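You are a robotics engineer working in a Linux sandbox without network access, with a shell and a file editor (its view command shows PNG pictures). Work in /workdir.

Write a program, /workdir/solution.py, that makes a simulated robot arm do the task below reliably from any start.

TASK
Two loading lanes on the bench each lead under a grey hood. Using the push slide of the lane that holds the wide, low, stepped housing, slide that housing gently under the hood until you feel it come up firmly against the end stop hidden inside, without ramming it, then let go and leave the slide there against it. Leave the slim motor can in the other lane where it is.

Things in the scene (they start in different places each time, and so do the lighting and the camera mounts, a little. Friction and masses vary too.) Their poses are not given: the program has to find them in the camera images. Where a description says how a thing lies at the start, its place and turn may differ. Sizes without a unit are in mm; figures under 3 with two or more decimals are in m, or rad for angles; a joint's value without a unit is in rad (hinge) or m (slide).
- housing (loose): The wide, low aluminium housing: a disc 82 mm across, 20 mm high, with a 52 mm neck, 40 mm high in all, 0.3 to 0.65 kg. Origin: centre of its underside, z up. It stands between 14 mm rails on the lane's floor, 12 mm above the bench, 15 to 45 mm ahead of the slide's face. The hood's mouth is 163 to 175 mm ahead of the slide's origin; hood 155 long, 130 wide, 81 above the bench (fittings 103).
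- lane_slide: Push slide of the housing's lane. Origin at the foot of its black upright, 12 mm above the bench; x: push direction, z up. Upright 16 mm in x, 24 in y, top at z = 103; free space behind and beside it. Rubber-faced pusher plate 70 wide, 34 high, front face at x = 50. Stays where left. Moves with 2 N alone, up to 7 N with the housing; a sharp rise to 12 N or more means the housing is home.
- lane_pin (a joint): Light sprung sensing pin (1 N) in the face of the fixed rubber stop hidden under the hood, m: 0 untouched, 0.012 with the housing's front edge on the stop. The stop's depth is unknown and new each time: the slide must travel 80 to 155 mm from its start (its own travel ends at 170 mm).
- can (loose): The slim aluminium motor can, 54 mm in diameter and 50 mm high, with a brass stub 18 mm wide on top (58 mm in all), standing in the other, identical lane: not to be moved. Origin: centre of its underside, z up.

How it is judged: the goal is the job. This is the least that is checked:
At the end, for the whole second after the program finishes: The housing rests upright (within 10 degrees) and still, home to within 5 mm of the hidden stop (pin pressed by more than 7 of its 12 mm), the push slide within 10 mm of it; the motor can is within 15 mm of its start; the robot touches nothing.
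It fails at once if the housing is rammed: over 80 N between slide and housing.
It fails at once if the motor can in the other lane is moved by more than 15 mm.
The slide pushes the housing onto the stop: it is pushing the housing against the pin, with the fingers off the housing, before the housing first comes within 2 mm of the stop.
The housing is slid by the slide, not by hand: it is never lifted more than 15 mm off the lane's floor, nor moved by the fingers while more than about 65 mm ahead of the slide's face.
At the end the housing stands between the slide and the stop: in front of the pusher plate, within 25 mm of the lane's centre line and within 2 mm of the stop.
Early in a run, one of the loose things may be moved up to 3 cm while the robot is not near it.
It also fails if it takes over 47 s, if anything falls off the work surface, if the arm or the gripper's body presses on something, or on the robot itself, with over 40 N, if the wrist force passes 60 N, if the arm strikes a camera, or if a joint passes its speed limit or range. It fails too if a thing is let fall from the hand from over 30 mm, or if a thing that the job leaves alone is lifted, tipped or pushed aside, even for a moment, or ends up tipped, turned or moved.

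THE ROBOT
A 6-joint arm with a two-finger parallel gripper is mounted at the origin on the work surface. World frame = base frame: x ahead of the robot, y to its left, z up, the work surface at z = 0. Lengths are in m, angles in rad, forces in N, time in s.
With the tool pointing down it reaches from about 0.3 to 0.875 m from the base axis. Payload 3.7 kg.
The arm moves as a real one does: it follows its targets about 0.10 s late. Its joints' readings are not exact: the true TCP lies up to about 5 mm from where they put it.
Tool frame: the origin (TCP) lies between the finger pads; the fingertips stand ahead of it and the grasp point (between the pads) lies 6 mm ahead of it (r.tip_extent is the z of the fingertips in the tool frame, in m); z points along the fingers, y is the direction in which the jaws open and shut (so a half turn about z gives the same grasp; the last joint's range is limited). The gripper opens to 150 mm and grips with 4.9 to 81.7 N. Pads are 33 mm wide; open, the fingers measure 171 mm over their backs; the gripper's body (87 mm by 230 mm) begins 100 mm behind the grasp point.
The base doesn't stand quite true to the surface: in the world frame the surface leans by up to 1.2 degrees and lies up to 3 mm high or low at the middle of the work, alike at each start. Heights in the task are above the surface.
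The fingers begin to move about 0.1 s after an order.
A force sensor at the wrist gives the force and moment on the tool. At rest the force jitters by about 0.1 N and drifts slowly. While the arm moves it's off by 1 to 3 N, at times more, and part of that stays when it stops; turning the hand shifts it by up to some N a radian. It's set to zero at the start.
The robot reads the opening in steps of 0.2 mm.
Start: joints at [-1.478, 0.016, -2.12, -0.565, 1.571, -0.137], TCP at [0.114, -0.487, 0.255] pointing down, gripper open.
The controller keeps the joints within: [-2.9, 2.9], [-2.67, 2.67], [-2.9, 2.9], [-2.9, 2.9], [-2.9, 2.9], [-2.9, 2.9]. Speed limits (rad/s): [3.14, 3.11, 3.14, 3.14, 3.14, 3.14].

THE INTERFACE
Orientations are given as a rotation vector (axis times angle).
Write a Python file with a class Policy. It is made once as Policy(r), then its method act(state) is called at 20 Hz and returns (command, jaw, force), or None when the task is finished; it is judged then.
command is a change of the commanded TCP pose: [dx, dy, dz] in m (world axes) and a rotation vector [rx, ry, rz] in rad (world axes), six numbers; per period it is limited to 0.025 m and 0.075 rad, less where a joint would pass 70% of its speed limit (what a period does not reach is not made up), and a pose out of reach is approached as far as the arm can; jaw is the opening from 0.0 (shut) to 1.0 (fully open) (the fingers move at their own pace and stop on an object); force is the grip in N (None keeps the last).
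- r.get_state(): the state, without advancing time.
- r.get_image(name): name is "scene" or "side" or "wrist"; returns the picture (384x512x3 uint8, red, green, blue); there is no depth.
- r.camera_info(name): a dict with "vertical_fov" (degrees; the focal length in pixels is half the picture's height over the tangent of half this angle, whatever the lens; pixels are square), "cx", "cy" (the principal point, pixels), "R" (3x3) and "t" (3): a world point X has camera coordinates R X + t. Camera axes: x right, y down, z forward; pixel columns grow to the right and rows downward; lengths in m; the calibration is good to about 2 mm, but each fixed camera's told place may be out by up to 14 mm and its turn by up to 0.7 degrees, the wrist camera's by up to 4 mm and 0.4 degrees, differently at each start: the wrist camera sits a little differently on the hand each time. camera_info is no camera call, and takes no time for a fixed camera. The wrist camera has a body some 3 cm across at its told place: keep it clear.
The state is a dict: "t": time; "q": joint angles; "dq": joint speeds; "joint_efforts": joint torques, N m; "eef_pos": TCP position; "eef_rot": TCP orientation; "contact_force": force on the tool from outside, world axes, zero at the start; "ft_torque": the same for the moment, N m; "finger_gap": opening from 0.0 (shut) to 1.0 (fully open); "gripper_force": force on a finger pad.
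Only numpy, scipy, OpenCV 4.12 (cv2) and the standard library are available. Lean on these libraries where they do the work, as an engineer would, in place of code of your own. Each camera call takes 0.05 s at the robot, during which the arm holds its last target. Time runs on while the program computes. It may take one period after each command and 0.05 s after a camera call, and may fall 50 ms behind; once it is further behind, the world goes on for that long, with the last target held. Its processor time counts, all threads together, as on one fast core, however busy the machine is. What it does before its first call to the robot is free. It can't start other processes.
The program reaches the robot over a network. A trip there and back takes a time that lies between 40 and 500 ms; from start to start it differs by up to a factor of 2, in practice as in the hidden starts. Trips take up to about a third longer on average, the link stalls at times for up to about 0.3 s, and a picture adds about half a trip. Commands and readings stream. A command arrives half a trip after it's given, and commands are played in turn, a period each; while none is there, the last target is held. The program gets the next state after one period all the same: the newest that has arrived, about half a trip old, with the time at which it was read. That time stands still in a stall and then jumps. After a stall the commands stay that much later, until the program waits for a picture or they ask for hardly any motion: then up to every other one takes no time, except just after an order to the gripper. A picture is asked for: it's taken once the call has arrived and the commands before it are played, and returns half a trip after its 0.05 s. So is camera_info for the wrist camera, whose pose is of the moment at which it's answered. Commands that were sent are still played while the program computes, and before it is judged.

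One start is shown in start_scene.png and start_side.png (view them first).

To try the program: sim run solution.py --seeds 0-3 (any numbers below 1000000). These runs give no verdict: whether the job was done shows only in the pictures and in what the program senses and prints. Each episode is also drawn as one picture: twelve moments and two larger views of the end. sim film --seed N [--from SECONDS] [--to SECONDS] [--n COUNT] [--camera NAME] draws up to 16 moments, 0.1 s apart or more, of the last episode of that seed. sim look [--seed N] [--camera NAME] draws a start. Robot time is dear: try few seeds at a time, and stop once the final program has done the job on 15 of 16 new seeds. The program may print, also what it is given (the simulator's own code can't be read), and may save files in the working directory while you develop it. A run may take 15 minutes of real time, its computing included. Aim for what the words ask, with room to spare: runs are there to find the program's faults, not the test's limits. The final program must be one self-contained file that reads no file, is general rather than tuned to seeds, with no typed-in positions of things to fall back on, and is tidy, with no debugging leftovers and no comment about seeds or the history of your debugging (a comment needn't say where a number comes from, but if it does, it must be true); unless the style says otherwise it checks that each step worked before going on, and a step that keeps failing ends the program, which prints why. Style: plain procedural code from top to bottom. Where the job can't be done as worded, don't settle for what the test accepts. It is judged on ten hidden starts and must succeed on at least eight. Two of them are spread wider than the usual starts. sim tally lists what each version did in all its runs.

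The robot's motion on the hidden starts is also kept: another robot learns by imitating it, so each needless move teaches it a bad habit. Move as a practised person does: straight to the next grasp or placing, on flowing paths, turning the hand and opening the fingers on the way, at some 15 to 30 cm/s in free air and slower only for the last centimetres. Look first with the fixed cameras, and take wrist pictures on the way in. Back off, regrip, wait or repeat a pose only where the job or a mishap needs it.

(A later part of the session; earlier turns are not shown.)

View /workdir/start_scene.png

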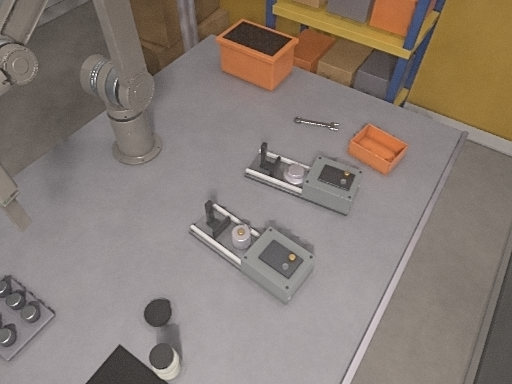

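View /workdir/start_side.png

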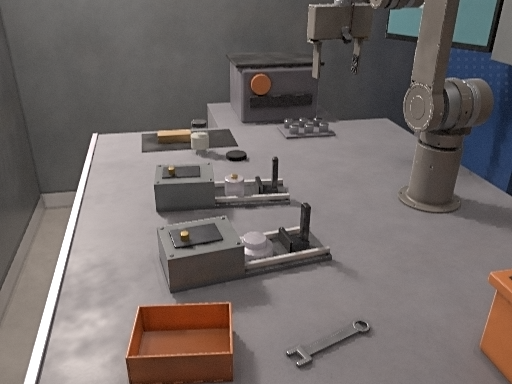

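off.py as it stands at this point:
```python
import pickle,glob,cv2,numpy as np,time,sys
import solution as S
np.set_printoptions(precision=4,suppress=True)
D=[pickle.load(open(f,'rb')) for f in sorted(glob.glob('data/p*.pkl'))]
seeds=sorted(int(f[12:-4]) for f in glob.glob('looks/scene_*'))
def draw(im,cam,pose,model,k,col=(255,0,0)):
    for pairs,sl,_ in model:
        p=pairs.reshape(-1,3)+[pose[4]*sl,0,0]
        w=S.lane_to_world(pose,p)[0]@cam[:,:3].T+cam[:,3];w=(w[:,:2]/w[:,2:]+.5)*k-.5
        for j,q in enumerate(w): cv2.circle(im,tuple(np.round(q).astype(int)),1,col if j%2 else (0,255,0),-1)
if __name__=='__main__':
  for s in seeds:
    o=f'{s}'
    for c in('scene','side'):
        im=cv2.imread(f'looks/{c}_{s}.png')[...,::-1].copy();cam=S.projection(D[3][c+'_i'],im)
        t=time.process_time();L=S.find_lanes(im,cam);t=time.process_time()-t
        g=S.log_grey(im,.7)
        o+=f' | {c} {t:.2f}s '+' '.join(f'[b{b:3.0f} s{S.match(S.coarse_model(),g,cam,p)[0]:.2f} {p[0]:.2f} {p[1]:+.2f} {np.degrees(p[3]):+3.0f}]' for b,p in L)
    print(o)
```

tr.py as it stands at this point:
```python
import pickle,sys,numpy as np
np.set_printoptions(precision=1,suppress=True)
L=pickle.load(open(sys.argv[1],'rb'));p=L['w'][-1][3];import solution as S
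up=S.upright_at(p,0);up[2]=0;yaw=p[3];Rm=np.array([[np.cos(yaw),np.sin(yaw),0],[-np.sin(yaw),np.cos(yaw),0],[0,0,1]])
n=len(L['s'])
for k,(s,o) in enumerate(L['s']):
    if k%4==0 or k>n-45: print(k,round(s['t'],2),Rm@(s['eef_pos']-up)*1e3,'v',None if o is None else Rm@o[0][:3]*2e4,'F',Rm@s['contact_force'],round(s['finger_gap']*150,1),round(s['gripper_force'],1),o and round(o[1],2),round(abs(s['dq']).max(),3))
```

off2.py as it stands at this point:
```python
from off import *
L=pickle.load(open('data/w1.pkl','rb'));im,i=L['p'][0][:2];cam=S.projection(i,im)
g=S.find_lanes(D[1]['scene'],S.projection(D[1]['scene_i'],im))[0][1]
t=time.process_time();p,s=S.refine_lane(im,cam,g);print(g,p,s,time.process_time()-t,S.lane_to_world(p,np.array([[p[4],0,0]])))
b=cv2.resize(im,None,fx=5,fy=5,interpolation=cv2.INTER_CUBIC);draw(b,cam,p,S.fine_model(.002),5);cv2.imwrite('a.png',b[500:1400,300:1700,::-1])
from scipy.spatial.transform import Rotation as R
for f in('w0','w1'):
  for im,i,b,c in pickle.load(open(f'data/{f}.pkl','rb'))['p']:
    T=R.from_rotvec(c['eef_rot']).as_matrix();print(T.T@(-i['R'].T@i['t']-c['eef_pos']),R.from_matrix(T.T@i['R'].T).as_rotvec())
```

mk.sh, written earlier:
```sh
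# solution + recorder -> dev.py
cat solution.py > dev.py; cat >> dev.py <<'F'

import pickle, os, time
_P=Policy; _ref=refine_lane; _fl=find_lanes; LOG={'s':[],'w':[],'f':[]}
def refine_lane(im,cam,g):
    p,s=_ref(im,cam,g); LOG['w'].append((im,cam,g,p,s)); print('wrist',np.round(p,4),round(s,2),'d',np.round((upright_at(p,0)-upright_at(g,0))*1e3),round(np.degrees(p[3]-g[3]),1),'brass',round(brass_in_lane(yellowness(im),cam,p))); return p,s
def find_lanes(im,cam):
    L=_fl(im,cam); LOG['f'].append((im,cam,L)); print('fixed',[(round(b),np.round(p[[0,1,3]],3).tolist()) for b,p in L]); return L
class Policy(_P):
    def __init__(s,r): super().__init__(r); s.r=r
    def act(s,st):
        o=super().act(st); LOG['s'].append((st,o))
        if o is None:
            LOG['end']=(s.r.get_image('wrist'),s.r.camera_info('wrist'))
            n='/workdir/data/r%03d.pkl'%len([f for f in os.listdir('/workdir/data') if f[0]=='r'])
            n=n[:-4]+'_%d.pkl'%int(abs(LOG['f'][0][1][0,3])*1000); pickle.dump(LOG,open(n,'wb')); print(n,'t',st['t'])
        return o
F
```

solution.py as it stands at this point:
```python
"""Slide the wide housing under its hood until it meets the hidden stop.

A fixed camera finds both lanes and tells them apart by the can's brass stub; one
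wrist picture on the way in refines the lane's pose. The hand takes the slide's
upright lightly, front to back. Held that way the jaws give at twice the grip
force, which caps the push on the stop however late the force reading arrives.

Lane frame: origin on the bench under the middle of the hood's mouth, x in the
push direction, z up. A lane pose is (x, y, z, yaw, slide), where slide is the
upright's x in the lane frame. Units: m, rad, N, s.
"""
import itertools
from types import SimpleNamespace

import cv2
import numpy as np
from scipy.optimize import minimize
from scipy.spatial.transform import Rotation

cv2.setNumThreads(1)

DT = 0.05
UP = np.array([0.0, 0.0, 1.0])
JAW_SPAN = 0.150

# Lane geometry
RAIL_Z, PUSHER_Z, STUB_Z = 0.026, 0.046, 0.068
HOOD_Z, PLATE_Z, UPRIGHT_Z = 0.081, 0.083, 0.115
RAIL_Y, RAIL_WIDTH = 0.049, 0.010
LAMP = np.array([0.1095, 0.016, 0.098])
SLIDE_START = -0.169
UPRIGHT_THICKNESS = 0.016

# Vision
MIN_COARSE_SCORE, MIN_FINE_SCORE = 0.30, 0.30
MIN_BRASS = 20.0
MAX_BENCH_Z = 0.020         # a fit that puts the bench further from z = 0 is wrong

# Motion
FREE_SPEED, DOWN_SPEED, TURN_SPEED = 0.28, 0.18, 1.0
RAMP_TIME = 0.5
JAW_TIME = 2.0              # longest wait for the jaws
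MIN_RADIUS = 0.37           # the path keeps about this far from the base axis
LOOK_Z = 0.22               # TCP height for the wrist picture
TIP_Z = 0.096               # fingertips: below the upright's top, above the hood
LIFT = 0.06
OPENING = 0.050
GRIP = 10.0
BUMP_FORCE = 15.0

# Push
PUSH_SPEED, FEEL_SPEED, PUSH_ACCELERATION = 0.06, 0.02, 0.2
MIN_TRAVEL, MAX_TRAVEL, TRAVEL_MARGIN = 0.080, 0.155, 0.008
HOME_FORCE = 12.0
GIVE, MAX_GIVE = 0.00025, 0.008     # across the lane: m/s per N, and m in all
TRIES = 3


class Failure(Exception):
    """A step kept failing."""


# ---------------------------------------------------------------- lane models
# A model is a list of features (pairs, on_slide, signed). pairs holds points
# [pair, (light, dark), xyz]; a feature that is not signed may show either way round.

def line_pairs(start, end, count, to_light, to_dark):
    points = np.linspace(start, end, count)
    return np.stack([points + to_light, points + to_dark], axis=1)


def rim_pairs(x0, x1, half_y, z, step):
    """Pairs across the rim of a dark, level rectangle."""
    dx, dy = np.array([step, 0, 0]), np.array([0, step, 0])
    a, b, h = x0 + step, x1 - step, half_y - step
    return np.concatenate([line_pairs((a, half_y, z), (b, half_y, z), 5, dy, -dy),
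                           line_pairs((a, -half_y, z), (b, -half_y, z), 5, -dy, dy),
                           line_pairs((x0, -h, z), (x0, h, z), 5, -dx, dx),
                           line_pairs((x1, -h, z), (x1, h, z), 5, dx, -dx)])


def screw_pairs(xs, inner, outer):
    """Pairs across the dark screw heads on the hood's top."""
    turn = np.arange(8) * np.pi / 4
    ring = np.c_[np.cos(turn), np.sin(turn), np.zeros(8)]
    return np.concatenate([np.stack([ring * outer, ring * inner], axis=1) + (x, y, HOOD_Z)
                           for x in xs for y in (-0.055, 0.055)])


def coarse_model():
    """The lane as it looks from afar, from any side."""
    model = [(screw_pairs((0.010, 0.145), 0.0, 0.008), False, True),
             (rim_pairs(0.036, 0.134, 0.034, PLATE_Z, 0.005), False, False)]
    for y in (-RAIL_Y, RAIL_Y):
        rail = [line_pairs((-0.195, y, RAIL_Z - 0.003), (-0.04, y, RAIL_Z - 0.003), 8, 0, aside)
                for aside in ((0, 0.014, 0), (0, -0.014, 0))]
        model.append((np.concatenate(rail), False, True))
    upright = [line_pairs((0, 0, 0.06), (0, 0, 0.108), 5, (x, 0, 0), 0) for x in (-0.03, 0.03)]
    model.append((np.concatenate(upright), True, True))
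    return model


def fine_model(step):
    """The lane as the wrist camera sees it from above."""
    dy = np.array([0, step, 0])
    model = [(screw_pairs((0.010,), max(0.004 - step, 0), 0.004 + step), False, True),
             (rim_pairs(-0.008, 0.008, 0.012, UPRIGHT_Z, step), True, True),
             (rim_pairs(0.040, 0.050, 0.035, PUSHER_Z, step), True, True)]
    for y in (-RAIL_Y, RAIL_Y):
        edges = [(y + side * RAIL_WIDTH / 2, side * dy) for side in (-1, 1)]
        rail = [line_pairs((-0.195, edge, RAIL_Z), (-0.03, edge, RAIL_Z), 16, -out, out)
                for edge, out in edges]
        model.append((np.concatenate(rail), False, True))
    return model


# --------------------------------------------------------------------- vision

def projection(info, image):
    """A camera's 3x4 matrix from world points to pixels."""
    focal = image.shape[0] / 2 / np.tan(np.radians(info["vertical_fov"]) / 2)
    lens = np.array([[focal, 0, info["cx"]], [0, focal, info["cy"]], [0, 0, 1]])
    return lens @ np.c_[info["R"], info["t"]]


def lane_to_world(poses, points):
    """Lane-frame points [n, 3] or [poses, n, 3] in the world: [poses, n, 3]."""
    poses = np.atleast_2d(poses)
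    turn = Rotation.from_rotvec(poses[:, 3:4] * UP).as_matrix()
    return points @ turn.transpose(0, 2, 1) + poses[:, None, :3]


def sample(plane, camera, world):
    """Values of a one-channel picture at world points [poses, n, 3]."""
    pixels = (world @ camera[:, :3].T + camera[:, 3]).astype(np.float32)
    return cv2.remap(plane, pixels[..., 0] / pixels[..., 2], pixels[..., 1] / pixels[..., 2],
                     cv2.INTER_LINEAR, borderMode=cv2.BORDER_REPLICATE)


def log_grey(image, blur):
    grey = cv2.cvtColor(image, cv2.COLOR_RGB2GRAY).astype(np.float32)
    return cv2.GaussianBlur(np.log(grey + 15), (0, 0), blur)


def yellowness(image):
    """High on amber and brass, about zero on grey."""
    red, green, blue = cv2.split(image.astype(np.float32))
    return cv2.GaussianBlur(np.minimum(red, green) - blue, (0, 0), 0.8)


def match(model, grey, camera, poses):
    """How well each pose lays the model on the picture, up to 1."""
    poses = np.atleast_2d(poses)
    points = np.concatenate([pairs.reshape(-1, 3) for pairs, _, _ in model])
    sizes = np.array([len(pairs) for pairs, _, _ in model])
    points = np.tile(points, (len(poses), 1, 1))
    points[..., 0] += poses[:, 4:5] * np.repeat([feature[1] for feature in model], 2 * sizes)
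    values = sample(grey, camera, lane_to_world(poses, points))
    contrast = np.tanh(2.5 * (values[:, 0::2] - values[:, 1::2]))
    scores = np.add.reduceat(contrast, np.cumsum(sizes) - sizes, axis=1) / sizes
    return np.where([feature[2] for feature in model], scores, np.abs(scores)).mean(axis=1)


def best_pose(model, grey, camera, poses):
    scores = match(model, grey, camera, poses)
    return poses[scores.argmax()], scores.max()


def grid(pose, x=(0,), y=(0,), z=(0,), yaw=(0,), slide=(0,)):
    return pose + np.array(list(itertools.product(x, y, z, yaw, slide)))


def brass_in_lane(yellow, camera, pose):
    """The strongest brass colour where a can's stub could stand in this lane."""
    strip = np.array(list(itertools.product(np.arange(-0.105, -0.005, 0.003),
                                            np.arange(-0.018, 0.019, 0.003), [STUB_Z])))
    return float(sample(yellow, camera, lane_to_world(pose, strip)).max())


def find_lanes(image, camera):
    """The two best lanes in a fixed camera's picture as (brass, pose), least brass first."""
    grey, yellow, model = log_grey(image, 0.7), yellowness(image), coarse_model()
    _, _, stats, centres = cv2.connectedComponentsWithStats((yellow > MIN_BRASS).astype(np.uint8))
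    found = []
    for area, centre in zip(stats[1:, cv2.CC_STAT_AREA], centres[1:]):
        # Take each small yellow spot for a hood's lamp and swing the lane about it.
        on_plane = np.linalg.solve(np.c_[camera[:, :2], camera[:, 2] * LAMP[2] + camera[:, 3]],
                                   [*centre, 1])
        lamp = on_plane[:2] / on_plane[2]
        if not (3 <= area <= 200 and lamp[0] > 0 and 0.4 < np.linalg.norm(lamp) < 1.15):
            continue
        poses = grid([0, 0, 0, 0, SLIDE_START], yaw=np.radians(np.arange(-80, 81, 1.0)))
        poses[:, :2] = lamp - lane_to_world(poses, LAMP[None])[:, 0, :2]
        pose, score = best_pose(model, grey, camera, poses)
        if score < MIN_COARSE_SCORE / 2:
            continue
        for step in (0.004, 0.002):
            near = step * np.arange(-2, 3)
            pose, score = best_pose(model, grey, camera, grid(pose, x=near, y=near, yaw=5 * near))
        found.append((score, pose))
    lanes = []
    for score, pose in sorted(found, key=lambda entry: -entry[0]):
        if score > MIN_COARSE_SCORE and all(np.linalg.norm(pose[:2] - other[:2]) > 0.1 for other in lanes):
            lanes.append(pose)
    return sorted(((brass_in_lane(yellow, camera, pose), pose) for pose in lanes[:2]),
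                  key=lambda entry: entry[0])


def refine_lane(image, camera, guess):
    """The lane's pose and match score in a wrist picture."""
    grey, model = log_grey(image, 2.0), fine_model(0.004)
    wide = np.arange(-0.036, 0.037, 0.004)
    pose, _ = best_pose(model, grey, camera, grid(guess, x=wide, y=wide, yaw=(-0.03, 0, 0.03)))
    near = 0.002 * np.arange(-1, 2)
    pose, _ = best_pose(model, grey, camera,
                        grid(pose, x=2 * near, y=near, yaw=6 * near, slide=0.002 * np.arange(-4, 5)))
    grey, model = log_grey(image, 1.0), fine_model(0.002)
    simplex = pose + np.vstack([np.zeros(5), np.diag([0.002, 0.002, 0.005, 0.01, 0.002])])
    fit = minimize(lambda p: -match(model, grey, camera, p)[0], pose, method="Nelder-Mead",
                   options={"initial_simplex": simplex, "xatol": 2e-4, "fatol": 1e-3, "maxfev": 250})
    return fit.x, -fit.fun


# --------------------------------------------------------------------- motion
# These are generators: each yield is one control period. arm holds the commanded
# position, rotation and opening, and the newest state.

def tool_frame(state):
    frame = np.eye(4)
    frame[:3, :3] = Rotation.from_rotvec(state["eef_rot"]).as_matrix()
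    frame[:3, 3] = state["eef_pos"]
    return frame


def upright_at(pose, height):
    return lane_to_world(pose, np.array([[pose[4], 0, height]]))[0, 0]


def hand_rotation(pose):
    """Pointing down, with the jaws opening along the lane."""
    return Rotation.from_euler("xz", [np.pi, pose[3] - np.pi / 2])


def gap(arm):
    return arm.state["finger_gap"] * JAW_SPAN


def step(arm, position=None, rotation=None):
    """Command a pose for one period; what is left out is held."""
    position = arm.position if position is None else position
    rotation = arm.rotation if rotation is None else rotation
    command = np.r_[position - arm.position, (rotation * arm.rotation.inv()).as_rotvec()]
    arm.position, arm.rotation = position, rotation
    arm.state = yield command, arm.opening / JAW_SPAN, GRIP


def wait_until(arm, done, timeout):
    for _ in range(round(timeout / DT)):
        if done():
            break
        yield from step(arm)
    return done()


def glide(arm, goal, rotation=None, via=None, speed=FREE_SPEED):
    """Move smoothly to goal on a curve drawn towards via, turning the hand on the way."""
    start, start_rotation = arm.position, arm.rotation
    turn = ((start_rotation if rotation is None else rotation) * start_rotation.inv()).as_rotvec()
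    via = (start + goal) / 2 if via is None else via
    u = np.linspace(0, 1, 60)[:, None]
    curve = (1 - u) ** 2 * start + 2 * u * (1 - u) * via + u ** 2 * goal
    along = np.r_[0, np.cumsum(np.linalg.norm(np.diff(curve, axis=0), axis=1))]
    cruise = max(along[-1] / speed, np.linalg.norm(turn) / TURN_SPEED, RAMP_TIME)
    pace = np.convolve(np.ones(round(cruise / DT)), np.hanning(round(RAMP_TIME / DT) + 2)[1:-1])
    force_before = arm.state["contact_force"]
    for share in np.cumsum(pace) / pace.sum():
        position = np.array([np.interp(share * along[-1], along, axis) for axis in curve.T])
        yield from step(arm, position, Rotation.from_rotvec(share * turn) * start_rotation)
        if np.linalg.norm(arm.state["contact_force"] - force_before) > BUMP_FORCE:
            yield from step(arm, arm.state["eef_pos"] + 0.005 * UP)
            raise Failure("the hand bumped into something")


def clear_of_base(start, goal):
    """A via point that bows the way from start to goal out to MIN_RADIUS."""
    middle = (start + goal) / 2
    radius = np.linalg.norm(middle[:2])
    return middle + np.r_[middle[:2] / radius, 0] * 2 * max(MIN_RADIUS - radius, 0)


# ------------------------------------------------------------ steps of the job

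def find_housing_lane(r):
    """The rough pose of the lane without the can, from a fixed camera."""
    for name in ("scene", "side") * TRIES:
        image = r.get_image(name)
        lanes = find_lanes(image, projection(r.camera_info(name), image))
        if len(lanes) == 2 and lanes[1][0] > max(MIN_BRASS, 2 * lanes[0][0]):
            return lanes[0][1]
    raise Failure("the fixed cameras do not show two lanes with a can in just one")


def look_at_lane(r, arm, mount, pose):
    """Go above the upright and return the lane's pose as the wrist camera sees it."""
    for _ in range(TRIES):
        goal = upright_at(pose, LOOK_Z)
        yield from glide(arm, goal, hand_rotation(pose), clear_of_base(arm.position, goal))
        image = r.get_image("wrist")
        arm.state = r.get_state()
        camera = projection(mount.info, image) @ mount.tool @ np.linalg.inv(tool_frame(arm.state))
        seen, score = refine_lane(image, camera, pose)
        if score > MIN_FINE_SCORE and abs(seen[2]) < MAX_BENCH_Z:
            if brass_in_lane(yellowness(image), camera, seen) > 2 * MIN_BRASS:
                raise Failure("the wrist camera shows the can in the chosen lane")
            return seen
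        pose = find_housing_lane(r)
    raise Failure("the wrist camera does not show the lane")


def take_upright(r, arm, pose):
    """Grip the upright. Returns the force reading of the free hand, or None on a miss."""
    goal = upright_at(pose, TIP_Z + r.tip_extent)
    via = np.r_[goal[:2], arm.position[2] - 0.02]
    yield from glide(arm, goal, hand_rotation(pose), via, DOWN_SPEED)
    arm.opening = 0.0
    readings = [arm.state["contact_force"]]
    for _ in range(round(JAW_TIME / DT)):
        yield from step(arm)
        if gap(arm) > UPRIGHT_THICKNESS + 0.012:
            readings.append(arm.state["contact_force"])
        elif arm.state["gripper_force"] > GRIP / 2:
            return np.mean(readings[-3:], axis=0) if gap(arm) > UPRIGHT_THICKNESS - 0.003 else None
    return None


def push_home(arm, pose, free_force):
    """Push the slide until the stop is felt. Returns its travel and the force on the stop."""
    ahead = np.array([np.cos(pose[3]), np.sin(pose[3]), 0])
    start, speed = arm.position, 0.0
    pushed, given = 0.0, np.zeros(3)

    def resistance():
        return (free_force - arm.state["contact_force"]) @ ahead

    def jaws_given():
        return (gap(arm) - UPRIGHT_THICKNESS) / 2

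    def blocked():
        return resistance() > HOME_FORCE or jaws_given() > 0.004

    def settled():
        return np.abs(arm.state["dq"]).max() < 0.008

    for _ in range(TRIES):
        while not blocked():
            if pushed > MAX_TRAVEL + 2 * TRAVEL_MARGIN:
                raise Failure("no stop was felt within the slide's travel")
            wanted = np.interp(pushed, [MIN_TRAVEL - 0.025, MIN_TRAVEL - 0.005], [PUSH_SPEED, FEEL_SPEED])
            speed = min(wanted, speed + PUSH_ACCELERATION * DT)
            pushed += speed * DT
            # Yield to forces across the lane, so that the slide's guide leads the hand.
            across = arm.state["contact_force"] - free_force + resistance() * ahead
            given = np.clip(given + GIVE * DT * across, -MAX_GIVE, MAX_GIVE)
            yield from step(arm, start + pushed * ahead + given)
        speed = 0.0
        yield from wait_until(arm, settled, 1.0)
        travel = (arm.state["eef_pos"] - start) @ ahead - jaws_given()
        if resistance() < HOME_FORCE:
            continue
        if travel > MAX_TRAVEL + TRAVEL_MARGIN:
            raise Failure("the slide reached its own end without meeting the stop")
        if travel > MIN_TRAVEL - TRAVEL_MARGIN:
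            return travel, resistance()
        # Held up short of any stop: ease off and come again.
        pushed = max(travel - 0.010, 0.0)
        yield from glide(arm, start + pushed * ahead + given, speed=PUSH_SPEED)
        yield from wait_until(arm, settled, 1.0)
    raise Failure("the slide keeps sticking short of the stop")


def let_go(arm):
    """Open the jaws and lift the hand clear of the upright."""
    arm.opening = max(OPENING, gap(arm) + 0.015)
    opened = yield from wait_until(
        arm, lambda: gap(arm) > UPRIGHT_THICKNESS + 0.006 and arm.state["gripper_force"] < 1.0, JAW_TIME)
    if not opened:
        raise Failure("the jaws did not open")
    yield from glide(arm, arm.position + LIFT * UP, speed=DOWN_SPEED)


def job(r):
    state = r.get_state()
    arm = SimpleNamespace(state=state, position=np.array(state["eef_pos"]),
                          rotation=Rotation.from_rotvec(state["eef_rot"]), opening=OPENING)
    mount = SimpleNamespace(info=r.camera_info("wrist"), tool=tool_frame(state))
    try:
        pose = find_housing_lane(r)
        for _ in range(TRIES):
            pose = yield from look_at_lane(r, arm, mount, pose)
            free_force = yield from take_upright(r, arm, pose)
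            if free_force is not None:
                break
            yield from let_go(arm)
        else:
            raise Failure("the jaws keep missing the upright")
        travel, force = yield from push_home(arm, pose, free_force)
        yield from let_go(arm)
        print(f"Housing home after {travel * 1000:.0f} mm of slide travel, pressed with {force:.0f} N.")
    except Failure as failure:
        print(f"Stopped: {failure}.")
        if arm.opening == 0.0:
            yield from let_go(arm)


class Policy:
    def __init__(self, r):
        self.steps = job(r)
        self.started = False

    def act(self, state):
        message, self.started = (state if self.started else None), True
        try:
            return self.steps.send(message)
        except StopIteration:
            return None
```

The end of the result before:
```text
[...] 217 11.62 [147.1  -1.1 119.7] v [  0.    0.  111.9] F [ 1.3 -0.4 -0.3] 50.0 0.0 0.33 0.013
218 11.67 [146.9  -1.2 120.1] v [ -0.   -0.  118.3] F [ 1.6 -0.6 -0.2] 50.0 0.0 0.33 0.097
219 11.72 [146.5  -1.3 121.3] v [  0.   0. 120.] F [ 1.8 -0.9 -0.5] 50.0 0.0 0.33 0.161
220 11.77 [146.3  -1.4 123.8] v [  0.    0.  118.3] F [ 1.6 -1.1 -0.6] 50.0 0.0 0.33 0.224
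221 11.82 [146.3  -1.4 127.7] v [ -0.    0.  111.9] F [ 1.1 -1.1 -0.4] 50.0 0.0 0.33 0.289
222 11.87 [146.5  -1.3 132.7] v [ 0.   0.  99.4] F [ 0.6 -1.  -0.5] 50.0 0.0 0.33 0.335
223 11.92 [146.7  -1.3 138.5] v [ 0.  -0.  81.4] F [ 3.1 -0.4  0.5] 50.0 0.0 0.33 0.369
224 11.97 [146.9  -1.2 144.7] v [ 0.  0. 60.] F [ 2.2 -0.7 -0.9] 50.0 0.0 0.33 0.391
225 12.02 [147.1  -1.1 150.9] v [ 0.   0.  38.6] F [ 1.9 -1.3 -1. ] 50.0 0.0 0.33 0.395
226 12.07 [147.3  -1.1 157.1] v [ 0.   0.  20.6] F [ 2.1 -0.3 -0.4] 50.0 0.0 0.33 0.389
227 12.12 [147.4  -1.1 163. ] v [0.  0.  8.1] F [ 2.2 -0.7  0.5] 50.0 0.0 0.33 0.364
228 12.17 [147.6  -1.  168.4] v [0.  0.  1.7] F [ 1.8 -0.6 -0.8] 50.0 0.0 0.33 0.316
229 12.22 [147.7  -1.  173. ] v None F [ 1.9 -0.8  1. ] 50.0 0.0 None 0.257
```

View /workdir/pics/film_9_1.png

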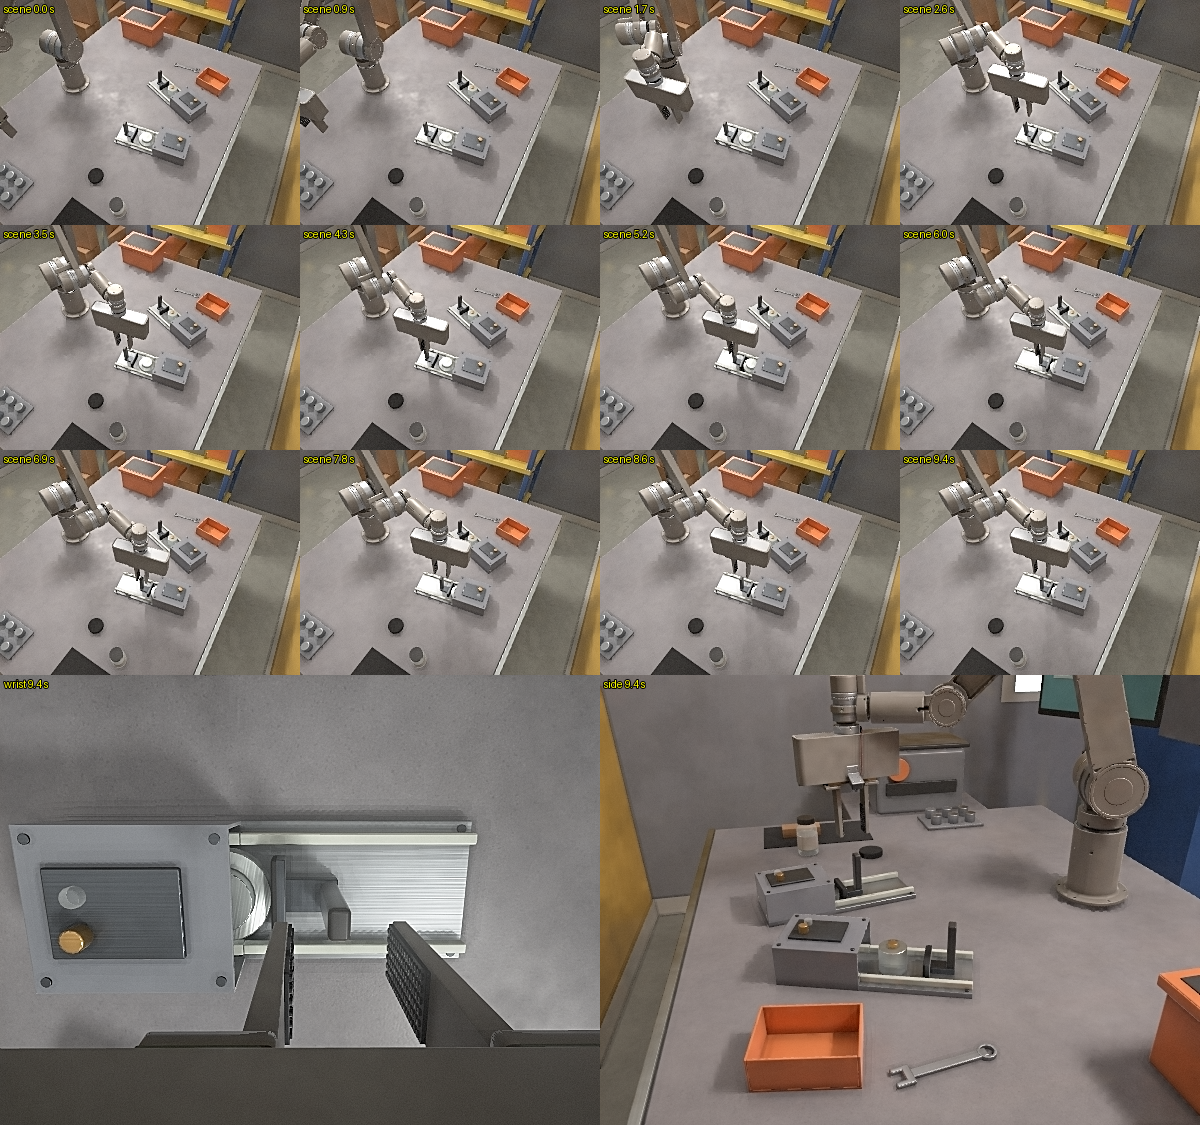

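```bash
cd /workdir; python3 - <<'E'
s=open('solution.py').read()
def rep(a,b):
    global s
    assert s.count(a)==1,a
    s=s.replace(a,b)
rep("HOME_FORCE = 12.0\n","OVERRUN = 0.035             # the command may lead the slide by this much\nHOME_FORCE = 14.0\n")
rep("    pushed, given = 0.0, np.zeros(3)\n","    pushed, given, narrowest = 0.0, np.zeros(3), gap(arm)\n")
rep("""    def jaws_given():
        return (gap(arm) - UPRIGHT_THICKNESS) / 2

    def blocked():
        return resistance() > HOME_FORCE or jaws_given() > 0.004
""","""    def jaws_given():
        return (gap(arm) - narrowest) / 2

    def blocked():
        return resistance() > HOME_FORCE or jaws_given() > 0.002
""")
rep("""            if pushed > MAX_TRAVEL + 2 * TRAVEL_MARGIN:
""","""            narrowest = min(narrowest, gap(arm))
            if narrowest < EMPTY_GAP:
                raise Failure("the upright slipped out of the jaws")
            if pushed > MAX_TRAVEL + OVERRUN:
""")
rep("        if resistance() < HOME_FORCE:\n","        if not blocked():\n")
rep("if gap(arm) > UPRIGHT_THICKNESS - 0.003 else","if gap(arm) > EMPTY_GAP else")
rep("GRIP = 10.0\n","EMPTY_GAP = 0.012           # narrower than this, the jaws hold nothing\nGRIP = 10.0\n")
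rep("""    force_before = arm.state["contact_force"]\n""","""    force_limit = np.linalg.norm(arm.state["contact_force"]) + BUMP_FORCE\n""")
rep("""np.linalg.norm(arm.state["contact_force"] - force_before) > BUMP_FORCE""","""np.linalg.norm(arm.state["contact_force"]) > force_limit""")
rep("gap(arm) + 0.015","gap(arm) + 0.020")
open('solution.py','w').write(s)
E
sh mk.sh; sim run dev.py --seeds 3,100,106,116,118,119 2>&1 | grep -v drawn
```

```text
seed 3: ran (9.87 s)
  peaks (forces smoothed over 0.04 s; joint_speed as a share of its limit): {'wrist_N': 26.55, 'joint_speed': 0.28}
  printed:
    fixed [(4, [0.558, -0.185, 0.042]), (36, [0.604, 0.096, -0.272])]
    wrist [ 0.5526 -0.1859  0.0067  0.0264 -0.1671] 0.67 d [-3.  2.  7.] -0.9 brass 1
    Housing home after 96 mm of slide travel, pressed with 20 N.
    /workdir/data/r004_175159.pkl t 8.1917
seed 100: ran (12.33 s)
  peaks (forces smoothed over 0.04 s; joint_speed as a share of its limit): {'wrist_N': 26.88, 'joint_speed': 0.28}
  printed:
    fixed [(5, [0.533, 0.3, -0.192]), (56, [0.636, -0.16, -0.115])]
    wrist [ 0.5199  0.2885 -0.0011 -0.1886 -0.1701] 0.73 d [-14. -12.  -1.] 0.2 brass 0
    Housing home after 102 mm of slide travel, pressed with 19 N.
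    /workdir/data/r005_176783.pkl t 10.5583
seed 106: ran (11.2 s)
  peaks (forces smoothed over 0.04 s; joint_speed as a share of its limit): {'wrist_N': 26.74, 'joint_speed': 0.25}
  printed:
    fixed [(2, [0.615, -0.175, -0.02]), (42, [0.609, 0.131, -0.262])]
    wrist [ 0.6173 -0.1777  0.0036 -0.0127 -0.1735] 0.59 d [-2. -4.  4.] 0.4 brass 0
    Housing home after 97 mm of slide travel, pressed with 20 N.
    /workdir/data/r003_173880.pkl t 9.2833
seed 116: ran (12.07 s)
  peaks (forces smoothed over 0.04 s; joint_speed as a share of its limit): {'wrist_N': 25.32, 'joint_speed': 0.28}
  printed:
    fixed [(9, [0.566, 0.147, 0.182]), (51, [0.597, -0.156, -0.132])]
    wrist [ 0.5682  0.1462  0.0034  0.1771 -0.1613] 0.66 d [10.  1.  3.] -0.3 brass 1
    Housing home after 110 mm of slide travel, pressed with 20 N.
    /workdir/data/r006_169701.pkl t 10.2417
seed 118: ran (12.0 s, 0.05 s of it while the program computed)
  peaks (forces smoothed over 0.04 s; joint_speed as a share of its limit): {'wrist_N': 27.22, 'joint_speed': 0.3}
  printed:
    fixed [(1, [0.517, -0.258, -0.115]), (32, [0.614, 0.201, 0.349])]
    wrist [ 0.5218 -0.2516  0.0047 -0.1242 -0.1691] 0.68 d [5. 8. 5.] -0.5 brass 1
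    Housing home after 140 mm of slide travel, pressed with 20 N.
    /workdir/data/r007_196054.pkl t 10.3
seed 119: ran (13.92 s)
  peaks (forces smoothed over 0.04 s; joint_speed as a share of its limit): {'wrist_N': 26.66, 'joint_speed': 0.29}
  printed:
    fixed [(5, [0.613, 0.114, -0.13]), (51, [0.569, -0.232, -0.454])]
    wrist [ 6.218e-01  1.128e-01 -2.000e-04 -1.491e-01 -1.758e-01] 0.83 d [ 3.  4. -0.] -1.1 brass 5
    Housing home after 151 mm of slide travel, pressed with 20 N.
    /workdir/data/r008_198773.pkl t 12.1917
6 run
```

```bash
cd /workdir; cat > chk.py <<'E'
from off import *
from scipy.spatial.transform import Rotation as R
fs=sorted(glob.glob('data/r*.pkl'))[int(sys.argv[1]):];tiles=[];rng=np.random.default_rng(0)
for f in fs:
    L=pickle.load(open(f,'rb'));im,cam,g,p,s=L['w'][-1]
    b=cv2.resize(im,None,fx=2,fy=2,interpolation=cv2.INTER_CUBIC);draw(b,cam,p,S.fine_model(.002),2)
    e,i=L['end'];ce=S.projection(i,e)
    u=np.array([np.cos(p[3]),np.sin(p[3]),0]);st=[x for x,_ in L['s']]
    held=[x for x in st if x['gripper_force']>5];k0=next(k for k,x in enumerate(st) if x is held[0])
    f0=st[k0-2]['contact_force'];F=np.array([x['contact_force']-f0 for x in held]);res=-F@u
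    k=np.argmax(res>14);gp=np.array([x['finger_gap']*150 for x in held])
    trav=(held[-1]['eef_pos']-held[0]['eef_pos'])@u-(gp[-1]-gp.min())/2e3
    # upright's top in the end picture, searched along the lane
    P=S.grid(p,y=np.arange(-.004,.0041,.002),slide=np.arange(0.05,.18,.0005));q,sc=S.best_pose(S.fine_model(.0015)[1:2],S.log_grey(e,.8),ce,P)
    b2=cv2.resize(e,None,fx=2,fy=2,interpolation=cv2.INTER_CUBIC);draw(b2,ce,q,S.fine_model(.002)[:2],2)
    errs=[]
    for _ in range(int(sys.argv[2])):
        gg=p+rng.uniform(-1,1,5)*[.03,.03,0,.04,0];gg[2]=0;gg[4]=S.SLIDE_START;pp,ss=S.refine_lane(im,cam,gg)
        errs.append(np.r_[(S.upright_at(pp,0)-S.upright_at(p,0))*1e3,np.degrees(pp[3]-p[3]),s-ss])
    ts=np.diff([x['t'] for x in st[k0:]])
    print(f[5:9],f'looks {len(L["w"])} slideF {res[:k-2].max():.1f} across {np.linalg.norm(F[:k-2]+res[:k-2,None]*u,axis=1).max():.1f} gap {gp[0]:.1f}->{gp.max():.1f} felt {trav*1e3:.1f} seen {(q[4]-p[4])*1e3:.1f} stall {ts.max():.2f}',np.abs(errs).max(0).round(1) if errs else '')
    tiles.append(cv2.resize(np.hstack([b[180:560,130:730],b2[180:560,130:730]]),None,fx=.75,fy=.75,interpolation=cv2.INTER_AREA))
if len(tiles)%2:tiles.append(tiles[0]*0)
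cv2.imwrite('a.png',np.vstack([np.hstack(tiles[i:i+2]) for i in range(0,len(tiles),2)])[...,::-1])
E
OMP_NUM_THREADS=1 python3 chk.py 0 40
```

View /workdir/a.png

```text
r000 looks 1 slideF 4.7 across 5.9 gap 16.0->20.8 felt 82.4 seen 84.5 stall 0.05 [0.2 0.3 1.3 0.1 0. ]
r001 looks 1 slideF 4.1 across 7.4 gap 16.0->22.2 felt 124.5 seen 124.0 stall 0.05 [0.6 0.5 3.3 0.4 0. ]
r002 looks 1 slideF 4.3 across 7.9 gap 16.0->24.3 felt 140.3 seen 138.5 stall 0.05 [0.1 0.2 1.6 0.3 0. ]
r003 looks 1 slideF 5.0 across 6.3 gap 16.0->25.2 felt 97.2 seen 96.5 stall 0.05 [0.2 0.4 1.  0.2 0. ]
r004 looks 1 slideF 4.2 across 6.6 gap 15.8->22.0 felt 95.9 seen 95.0 stall 0.06 [5.7 2.4 6.1 0.2 0.1]
r005 looks 1 slideF 5.8 across 11.3 gap 16.0->22.5 felt 102.2 seen 100.5 stall 0.06 [0.3 0.5 2.7 0.1 0. ]
r006 looks 1 slideF 4.8 across 6.5 gap 15.8->24.5 felt 110.4 seen 112.0 stall 0.05 [4.7 2.4 5.  0.4 0.1]
r007 looks 1 slideF 4.7 across 7.6 gap 16.0->21.6 felt 140.3 seen 141.0 stall 0.05 [5.7 1.3 5.  0.4 0.1]
r008 looks 1 slideF 6.6 across 15.1 gap 16.0->22.2 felt 150.7 seen 148.5 stall 0.05 [0.1 0.5 1.9 0.1 0. ]
```

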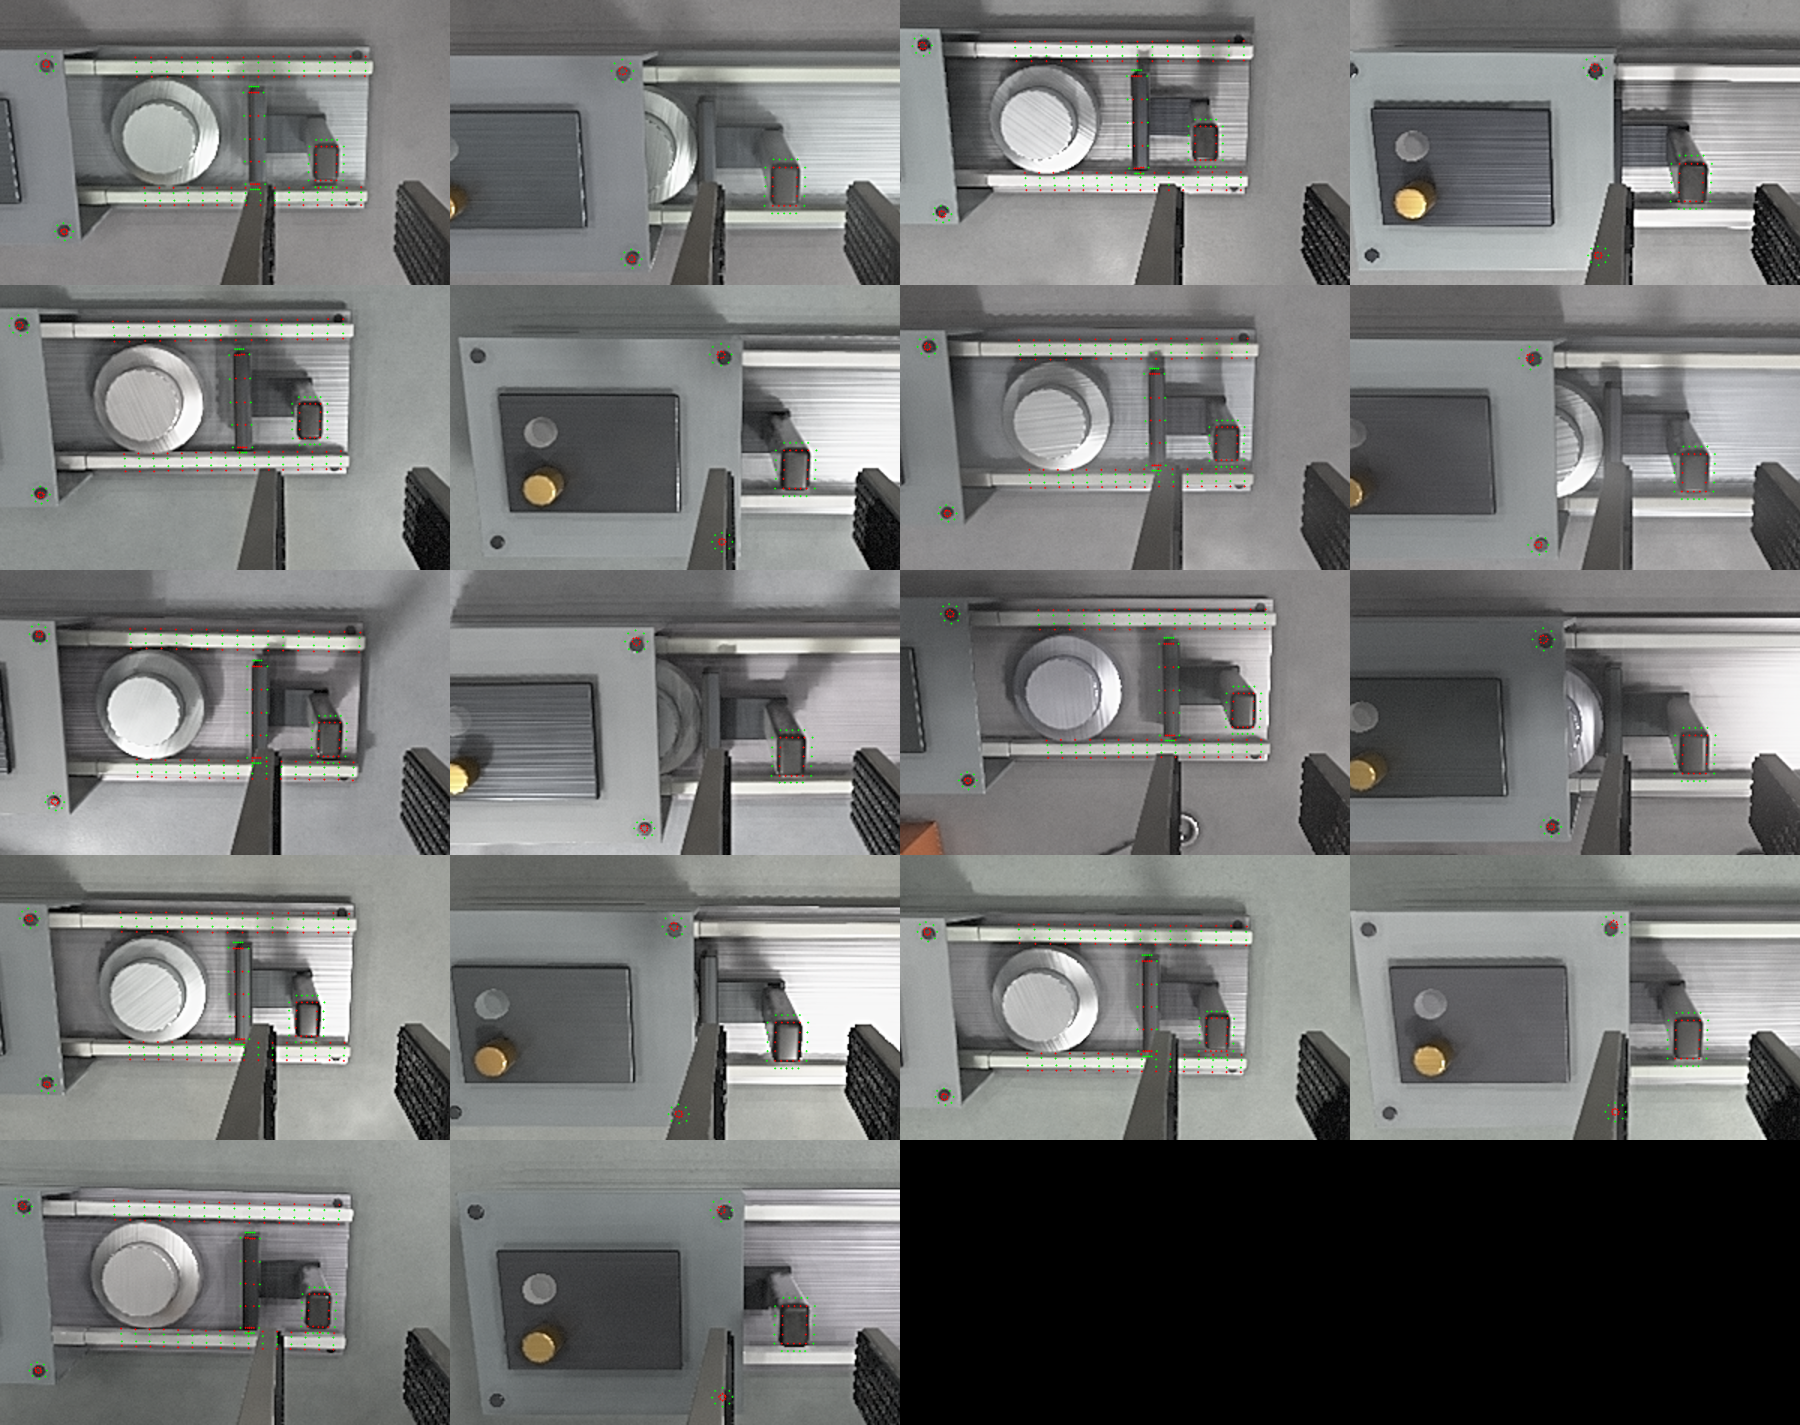

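```bash
cd /workdir; python3 tr.py data/r008* | sed -n '20,48p'; python3 tr.py data/r005* | sed -n '24,42p'
python3 - <<'E'
s=open('solution.py').read()
def rep(a,b):
    global s
    assert s.count(a)==1,a
    s=s.replace(a,b)
rep("""    near = 0.002 * np.arange(-1, 2)
    pose, _ = best_pose(model, grey, camera,
                        grid(pose, x=2 * near, y=near, yaw=6 * near, slide=0.002 * np.arange(-4, 5)))
    grey, model = log_grey(image, 1.0), fine_model(0.002)
""","""    grey, model = log_grey(image, 1.0), fine_model(0.002)
    near = 0.002 * np.arange(-2, 3)
    for _ in range(2):
        pose, _ = best_pose(model, grey, camera, grid(pose, x=2 * near, y=near, yaw=5 * near))
        pose, _ = best_pose(model, grey, camera,
                            grid(pose, x=near, z=2 * near, slide=0.002 * np.arange(-6, 7)))
""")
open('solution.py','w').write(s)
E
OMP_NUM_THREADS=1 python3 chk.py 0 40;  OMP_NUM_THREADS=1 python3 off2.py | head -1
```

```text
76 4.34 [  0.6  -1.  156.7] v [  0.1   0.2 -89.5] F [-1.2 -3.7  0.6] 50.0 0.0 0.33 0.776
80 4.54 [ -0.1  -1.  124.2] v [ 0.   0.  -2.6] F [-0.2 -1.   0.4] 50.0 0.0 0.33 0.508
84 4.74 [ -0.3  -0.9 112.4] v [0. 0. 0.] F [ 0.2 -0.8 -0.2] 50.0 0.0 0.0 0.067
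88 4.94 [  0.4  -0.3 113.1] v [0. 0. 0.] F [ 0.1 -1.2 -0.2] 35.0 0.0 0.0 0.004
92 5.14 [  0.6  -0.2 113.5] v [20.   0.8 -3.6] F [ 11.4   2.1 -14.5] 16.0 9.9 0.0 0.001
96 5.34 [  0.7  -0.2 113.4] v [60.   0.3 -1.7] F [ 4.7 -0.  -6.6] 16.0 10.0 0.0 0.01
100 5.54 [  7.1  -0.  113.5] v [60.  -1.1  1.6] F [-2.4 -5.7  6.6] 16.0 10.0 0.0 0.146
104 5.74 [ 19.4   0.  113.7] v [60.  -0.6  1.7] F [-3.  -3.5  6.8] 16.0 10.0 0.0 0.159
108 5.94 [ 31.2   0.1 113.9] v [60.  -0.4  1.2] F [-2.5 -2.8  4.7] 16.0 10.0 0.0 0.162
112 6.14 [ 42.9   0.2 114.1] v [59.  -0.4  1.2] F [-3.4 -2.5  4.9] 16.0 10.0 0.0 0.164
116 6.34 [ 54.7   0.2 114.3] v [38.7 -0.1  1.3] F [-3.6 -1.6  5.4] 16.0 10.0 0.0 0.164
120 6.54 [ 65.2   0.3 114.4] v [25.4 -0.   1.3] F [-3.4 -1.3  5.1] 16.0 10.0 0.0 0.118
124 6.74 [ 72.1   0.3 114.6] v [20.   0.2  1.3] F [-3.5 -0.4  5.4] 16.0 10.0 0.0 0.079
128 6.94 [ 76.6   0.3 114.6] v [20.   0.4  1.1] F [-3.6  0.5  4.6] 16.0 10.0 0.0 0.057
132 7.14 [ 80.5   0.4 114.7] v [20.   0.6  1.3] F [-3.4  1.1  5.2] 16.0 10.0 0.0 0.058
136 7.34 [ 84.5   0.4 114.8] v [20.   1.   1.3] F [-3.5  3.   5.1] 16.0 10.0 0.0 0.058
140 7.54 [ 88.3   0.4 114.8] v [20.   1.   1.1] F [-3.8  2.9  4.6] 16.0 10.0 0.0 0.055
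144 7.74 [ 92.3   0.4 114.9] v [20.   1.   0.9] F [-4.3  2.9  3.6] 16.0 10.0 0.0 0.057
148 7.94 [ 96.2   0.5 115. ] v [20.   0.8  0.8] F [-3.3  2.1  3.4] 16.0 10.0 0.0 0.062
152 8.14 [100.1   0.5 115. ] v [20.   0.9  0.5] F [-3.2  2.6  2.1] 16.0 10.0 0.0 0.06
156 8.34 [104.1   0.5 115.1] v [20.   0.9  0.2] F [-3.2  2.6  0.8] 16.0 10.0 0.0 0.058
160 8.54 [108.2   0.6 115.2] v [20.   0.8  0.1] F [-4.2  2.3  0.3] 16.0 10.0 0.0 0.058
164 8.74 [112.2   0.6 115.2] v [20.   0.6 -0.2] F [-3.6  1.3 -0.9] 16.0 10.0 0.0 0.06
168 8.94 [116.3   0.6 115.3] v [20.   0.4 -0.2] F [-2.8  0.5 -0.9] 16.0 10.0 0.0 0.061
172 9.14 [120.5   0.7 115.4] v [20.   0.1 -0.2] F [-2.9 -0.9 -0.9] 16.0 10.0 0.0 0.058
176 9.34 [124.6   0.7 115.4] v [20.  -0.3 -0.2] F [-3.3 -2.2 -0.5] 16.0 10.0 0.0 0.059
180 9.54 [128.7   0.8 115.5] v [20.  -0.4 -0. ] F [-3.4 -2.6 -0. ] 16.0 10.0 0.0 0.059
184 9.74 [132.7   0.8 115.6] v [20.  -0.4  0.1] F [-3.2 -2.6  0.5] 16.0 10.0 0.0 0.061
188 9.94 [136.7   0.8 115.6] v [20.  -0.6  0.3] F [-3.  -3.6  1.4] 16.0 10.0 0.0 0.061
92 5.21 [  0.   -0.2 133.6] v [ -0.   -0.  -12.5] F [-1.1 -0.2 -0.6] 50.0 0.0 0.33 0.661
96 5.41 [ -0.9  -1.2 112.6] v [0. 0. 0.] F [-1.5 -0.4 -0.8] 50.0 0.0 0.0 0.172
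100 5.61 [  0.1  -0.2 112.1] v [0. 0. 0.] F [-1.  -0.2  0.2] 45.1 0.0 0.0 0.004
104 5.81 [  0.1  -0.2 112.3] v [10.   0.2 -0.4] F [-0.7  0.8 -1.3] 16.0 9.9 0.0 0.006
108 6.01 [  0.1  -0.1 112.3] v [50.   0.2 -0.7] F [-0.7  0.7 -2.5] 16.0 10.0 0.0 0.003
112 6.21 [  2.8  -0.1 112.3] v [60.   0.3 -0.8] F [-3.4  1.2 -3.2] 16.0 10.0 0.0 0.072
116 6.4 [ 14.4   0.  112.5] v [60.  -0.5  0.3] F [-3.2 -2.   1.4] 16.0 10.0 0.0 0.117
120 6.6 [ 27.2   0.1 112.7] v [60.  -1.1  1.6] F [-3.2 -4.4  6.5] 16.0 10.0 0.0 0.115
124 6.81 [ 39.6   0.2 112.9] v [60.  -0.6  1.2] F [-4.9 -2.4  4.9] 16.0 10.0 0.0 0.117
128 7.0 [ 50.7   0.3 113.1] v [43.   0.2  1.4] F [-3.8  0.6  5.7] 16.0 10.0 0.0 0.117
132 7.21 [ 62.5   0.3 113.3] v [28.2  0.3  1.2] F [-3.8  1.2  4.9] 16.0 10.0 0.0 0.098
136 7.41 [ 70.3   0.4 113.4] v [20.   0.7  1. ] F [-4.3  2.5  4.3] 16.0 10.0 0.0 0.069
140 7.61 [ 75.2   0.4 113.5] v [20.   0.9  1.2] F [-3.8  3.6  5.1] 16.0 10.0 0.0 0.043
144 7.81 [ 79.1   0.4 113.6] v [20.   1.   1.2] F [-3.9  3.7  4.9] 16.0 10.0 0.0 0.041
148 8.01 [ 83.    0.5 113.6] v [20.   1.   1.1] F [-4.   3.9  4.7] 16.0 10.0 0.0 0.044
152 8.21 [ 86.9   0.5 113.7] v [20.   1.   0.9] F [-3.9  3.8  3.8] 16.0 10.0 0.0 0.045
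156 8.4 [ 90.7   0.5 113.8] v [20.   0.9  0.9] F [-4.   3.5  3.7] 16.0 10.0 0.0 0.044
157 8.46 [ 91.8   0.6 113.8] v [20.   0.8  0.8] F [-4.2  3.3  3.4] 16.0 10.0 0.0 0.045
158 8.51 [ 92.8   0.6 113.8] v [20.   0.9  0.9] F [-4.3  3.3  3.6] 16.0 10.0 0.0 0.045
r000 looks 1 slideF 4.7 across 5.9 gap 16.0->20.8 felt 82.4 seen 84.5 stall 0.05 [0.2 0.2 0.9 0.1 0. ]
r001 looks 1 slideF 4.1 across 7.4 gap 16.0->22.2 felt 124.5 seen 124.0 stall 0.05 [0.4 0.7 4.2 0.3 0. ]
r002 looks 1 slideF 4.3 across 7.9 gap 16.0->24.3 felt 140.3 seen 138.5 stall 0.05 [0.2 0.4 3.6 0.2 0. ]
r003 looks 1 slideF 5.0 across 6.3 gap 16.0->25.2 felt 97.2 seen 96.5 stall 0.05 [0.3 0.3 1.2 0.2 0. ]
r004 looks 1 slideF 4.2 across 6.6 gap 15.8->22.0 felt 95.9 seen 95.0 stall 0.06 [0.2 0.2 0.7 0.1 0. ]
r005 looks 1 slideF 5.8 across 11.3 gap 16.0->22.5 felt 102.2 seen 100.5 stall 0.06 [0.2 0.2 0.6 0.1 0. ]
r006 looks 1 slideF 4.8 across 6.5 gap 15.8->24.5 felt 110.4 seen 112.0 stall 0.05 [0.6 0.5 1.8 0.2 0. ]
r007 looks 1 slideF 4.7 across 7.6 gap 16.0->21.6 felt 140.3 seen 141.0 stall 0.05 [0.3 0.6 3.8 0.4 0. ]
r008 looks 1 slideF 6.6 across 15.1 gap 16.0->22.2 felt 150.7 seen 148.5 stall 0.05 [0.2 0.3 1.8 0.1 0. ]
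[ 0.5651  0.1326  0.     -0.1994 -0.169 ] [ 0.563   0.1145  0.0082 -0.1899 -0.1626] 0.7304194617271423 0.043315682999999994 [[[0.4034 0.1451 0.0082]]]
```

```bash
cd /workdir; cat > zt.py <<'E'
from off import *
from scipy.optimize import minimize
W=[pickle.load(open(f,'rb'))['w'][-1] for f in sorted(glob.glob('data/r*.pkl'))]
im,i=pickle.load(open('data/w1.pkl','rb'))['p'][0][:2];W.append((im,S.projection(i,im),0,W[2][3],0))
rng=np.random.default_rng(0)
for step,blur in((.002,1),(.001,1),(.001,.7),(.0007,.7),(.0005,1)):
    o=[]
    for im,cam,g,p,s in W:
        grey,model=S.log_grey(im,blur),S.fine_model(step);Z=[]
        for k in range(8):
            gg=p+rng.uniform(-1,1,5)*[.02,.02,0,.03,0];gg[2]=0;gg[4]=S.SLIDE_START;q,_=S.refine_lane(im,cam,gg)
            sx=q+np.vstack([np.zeros(5),np.diag([.002,.002,.005,.01,.002])])
            f=minimize(lambda p:-S.match(model,grey,cam,p)[0],q,method='Nelder-Mead',options={"initial_simplex":sx,"xatol":2e-4,"fatol":1e-3,"maxfev":250});Z.append([f.x[2]*1e3,f.x[4]*1e3,-f.fun])
        Z=np.array(Z);o.append(f'{Z[:,0].mean():4.1f}±{np.ptp(Z[:,0])/2:.1f}/{-Z[:,1].mean():.0f}/{Z[:,2].mean():.2f}')
    print(step,blur,*o)
E
OMP_NUM_THREADS=1 python3 zt.py
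```

```text
0.002 1  6.7±0.1/160/0.63  4.1±1.1/163/0.70  5.1±1.0/165/0.77  3.6±0.5/173/0.59  6.8±0.3/167/0.66 -1.1±0.2/170/0.73  2.5±0.6/162/0.67  4.4±1.2/169/0.68  0.7±0.5/175/0.83  3.1±3.1/166/0.73
0.001 1  5.9±0.4/161/0.49  1.2±0.9/164/0.57  3.6±0.5/166/0.62  4.3±0.4/173/0.46  5.4±0.7/168/0.55 -1.4±0.4/170/0.55 -0.7±0.8/163/0.52 -0.5±0.5/172/0.53  0.8±0.4/175/0.65  1.9±0.5/166/0.58
0.001 0.7  5.9±0.2/161/0.53  0.8±1.1/164/0.60  4.0±0.5/166/0.65  4.9±0.7/172/0.49  5.1±0.4/169/0.59 -1.2±0.4/170/0.59 -1.3±0.1/164/0.56 -0.6±0.2/172/0.57  0.9±0.3/175/0.69  1.4±0.8/167/0.60
0.0007 0.7  4.9±0.4/161/0.44  1.4±0.8/164/0.54  3.7±0.5/166/0.56  3.6±1.3/173/0.41  4.3±0.4/169/0.51 -1.5±0.3/170/0.50 -1.7±0.2/164/0.48 -0.6±0.5/172/0.48  0.8±0.3/175/0.59  1.5±0.5/167/0.52
0.0005 1  4.0±1.1/161/0.30  1.6±0.4/164/0.41  3.6±0.5/166/0.41  3.0±1.2/173/0.30  4.5±0.3/169/0.37 -1.5±0.4/170/0.35 -1.2±0.6/164/0.34 -0.4±1.1/172/0.35  0.6±0.3/175/0.42  2.0±1.6/166/0.39
```

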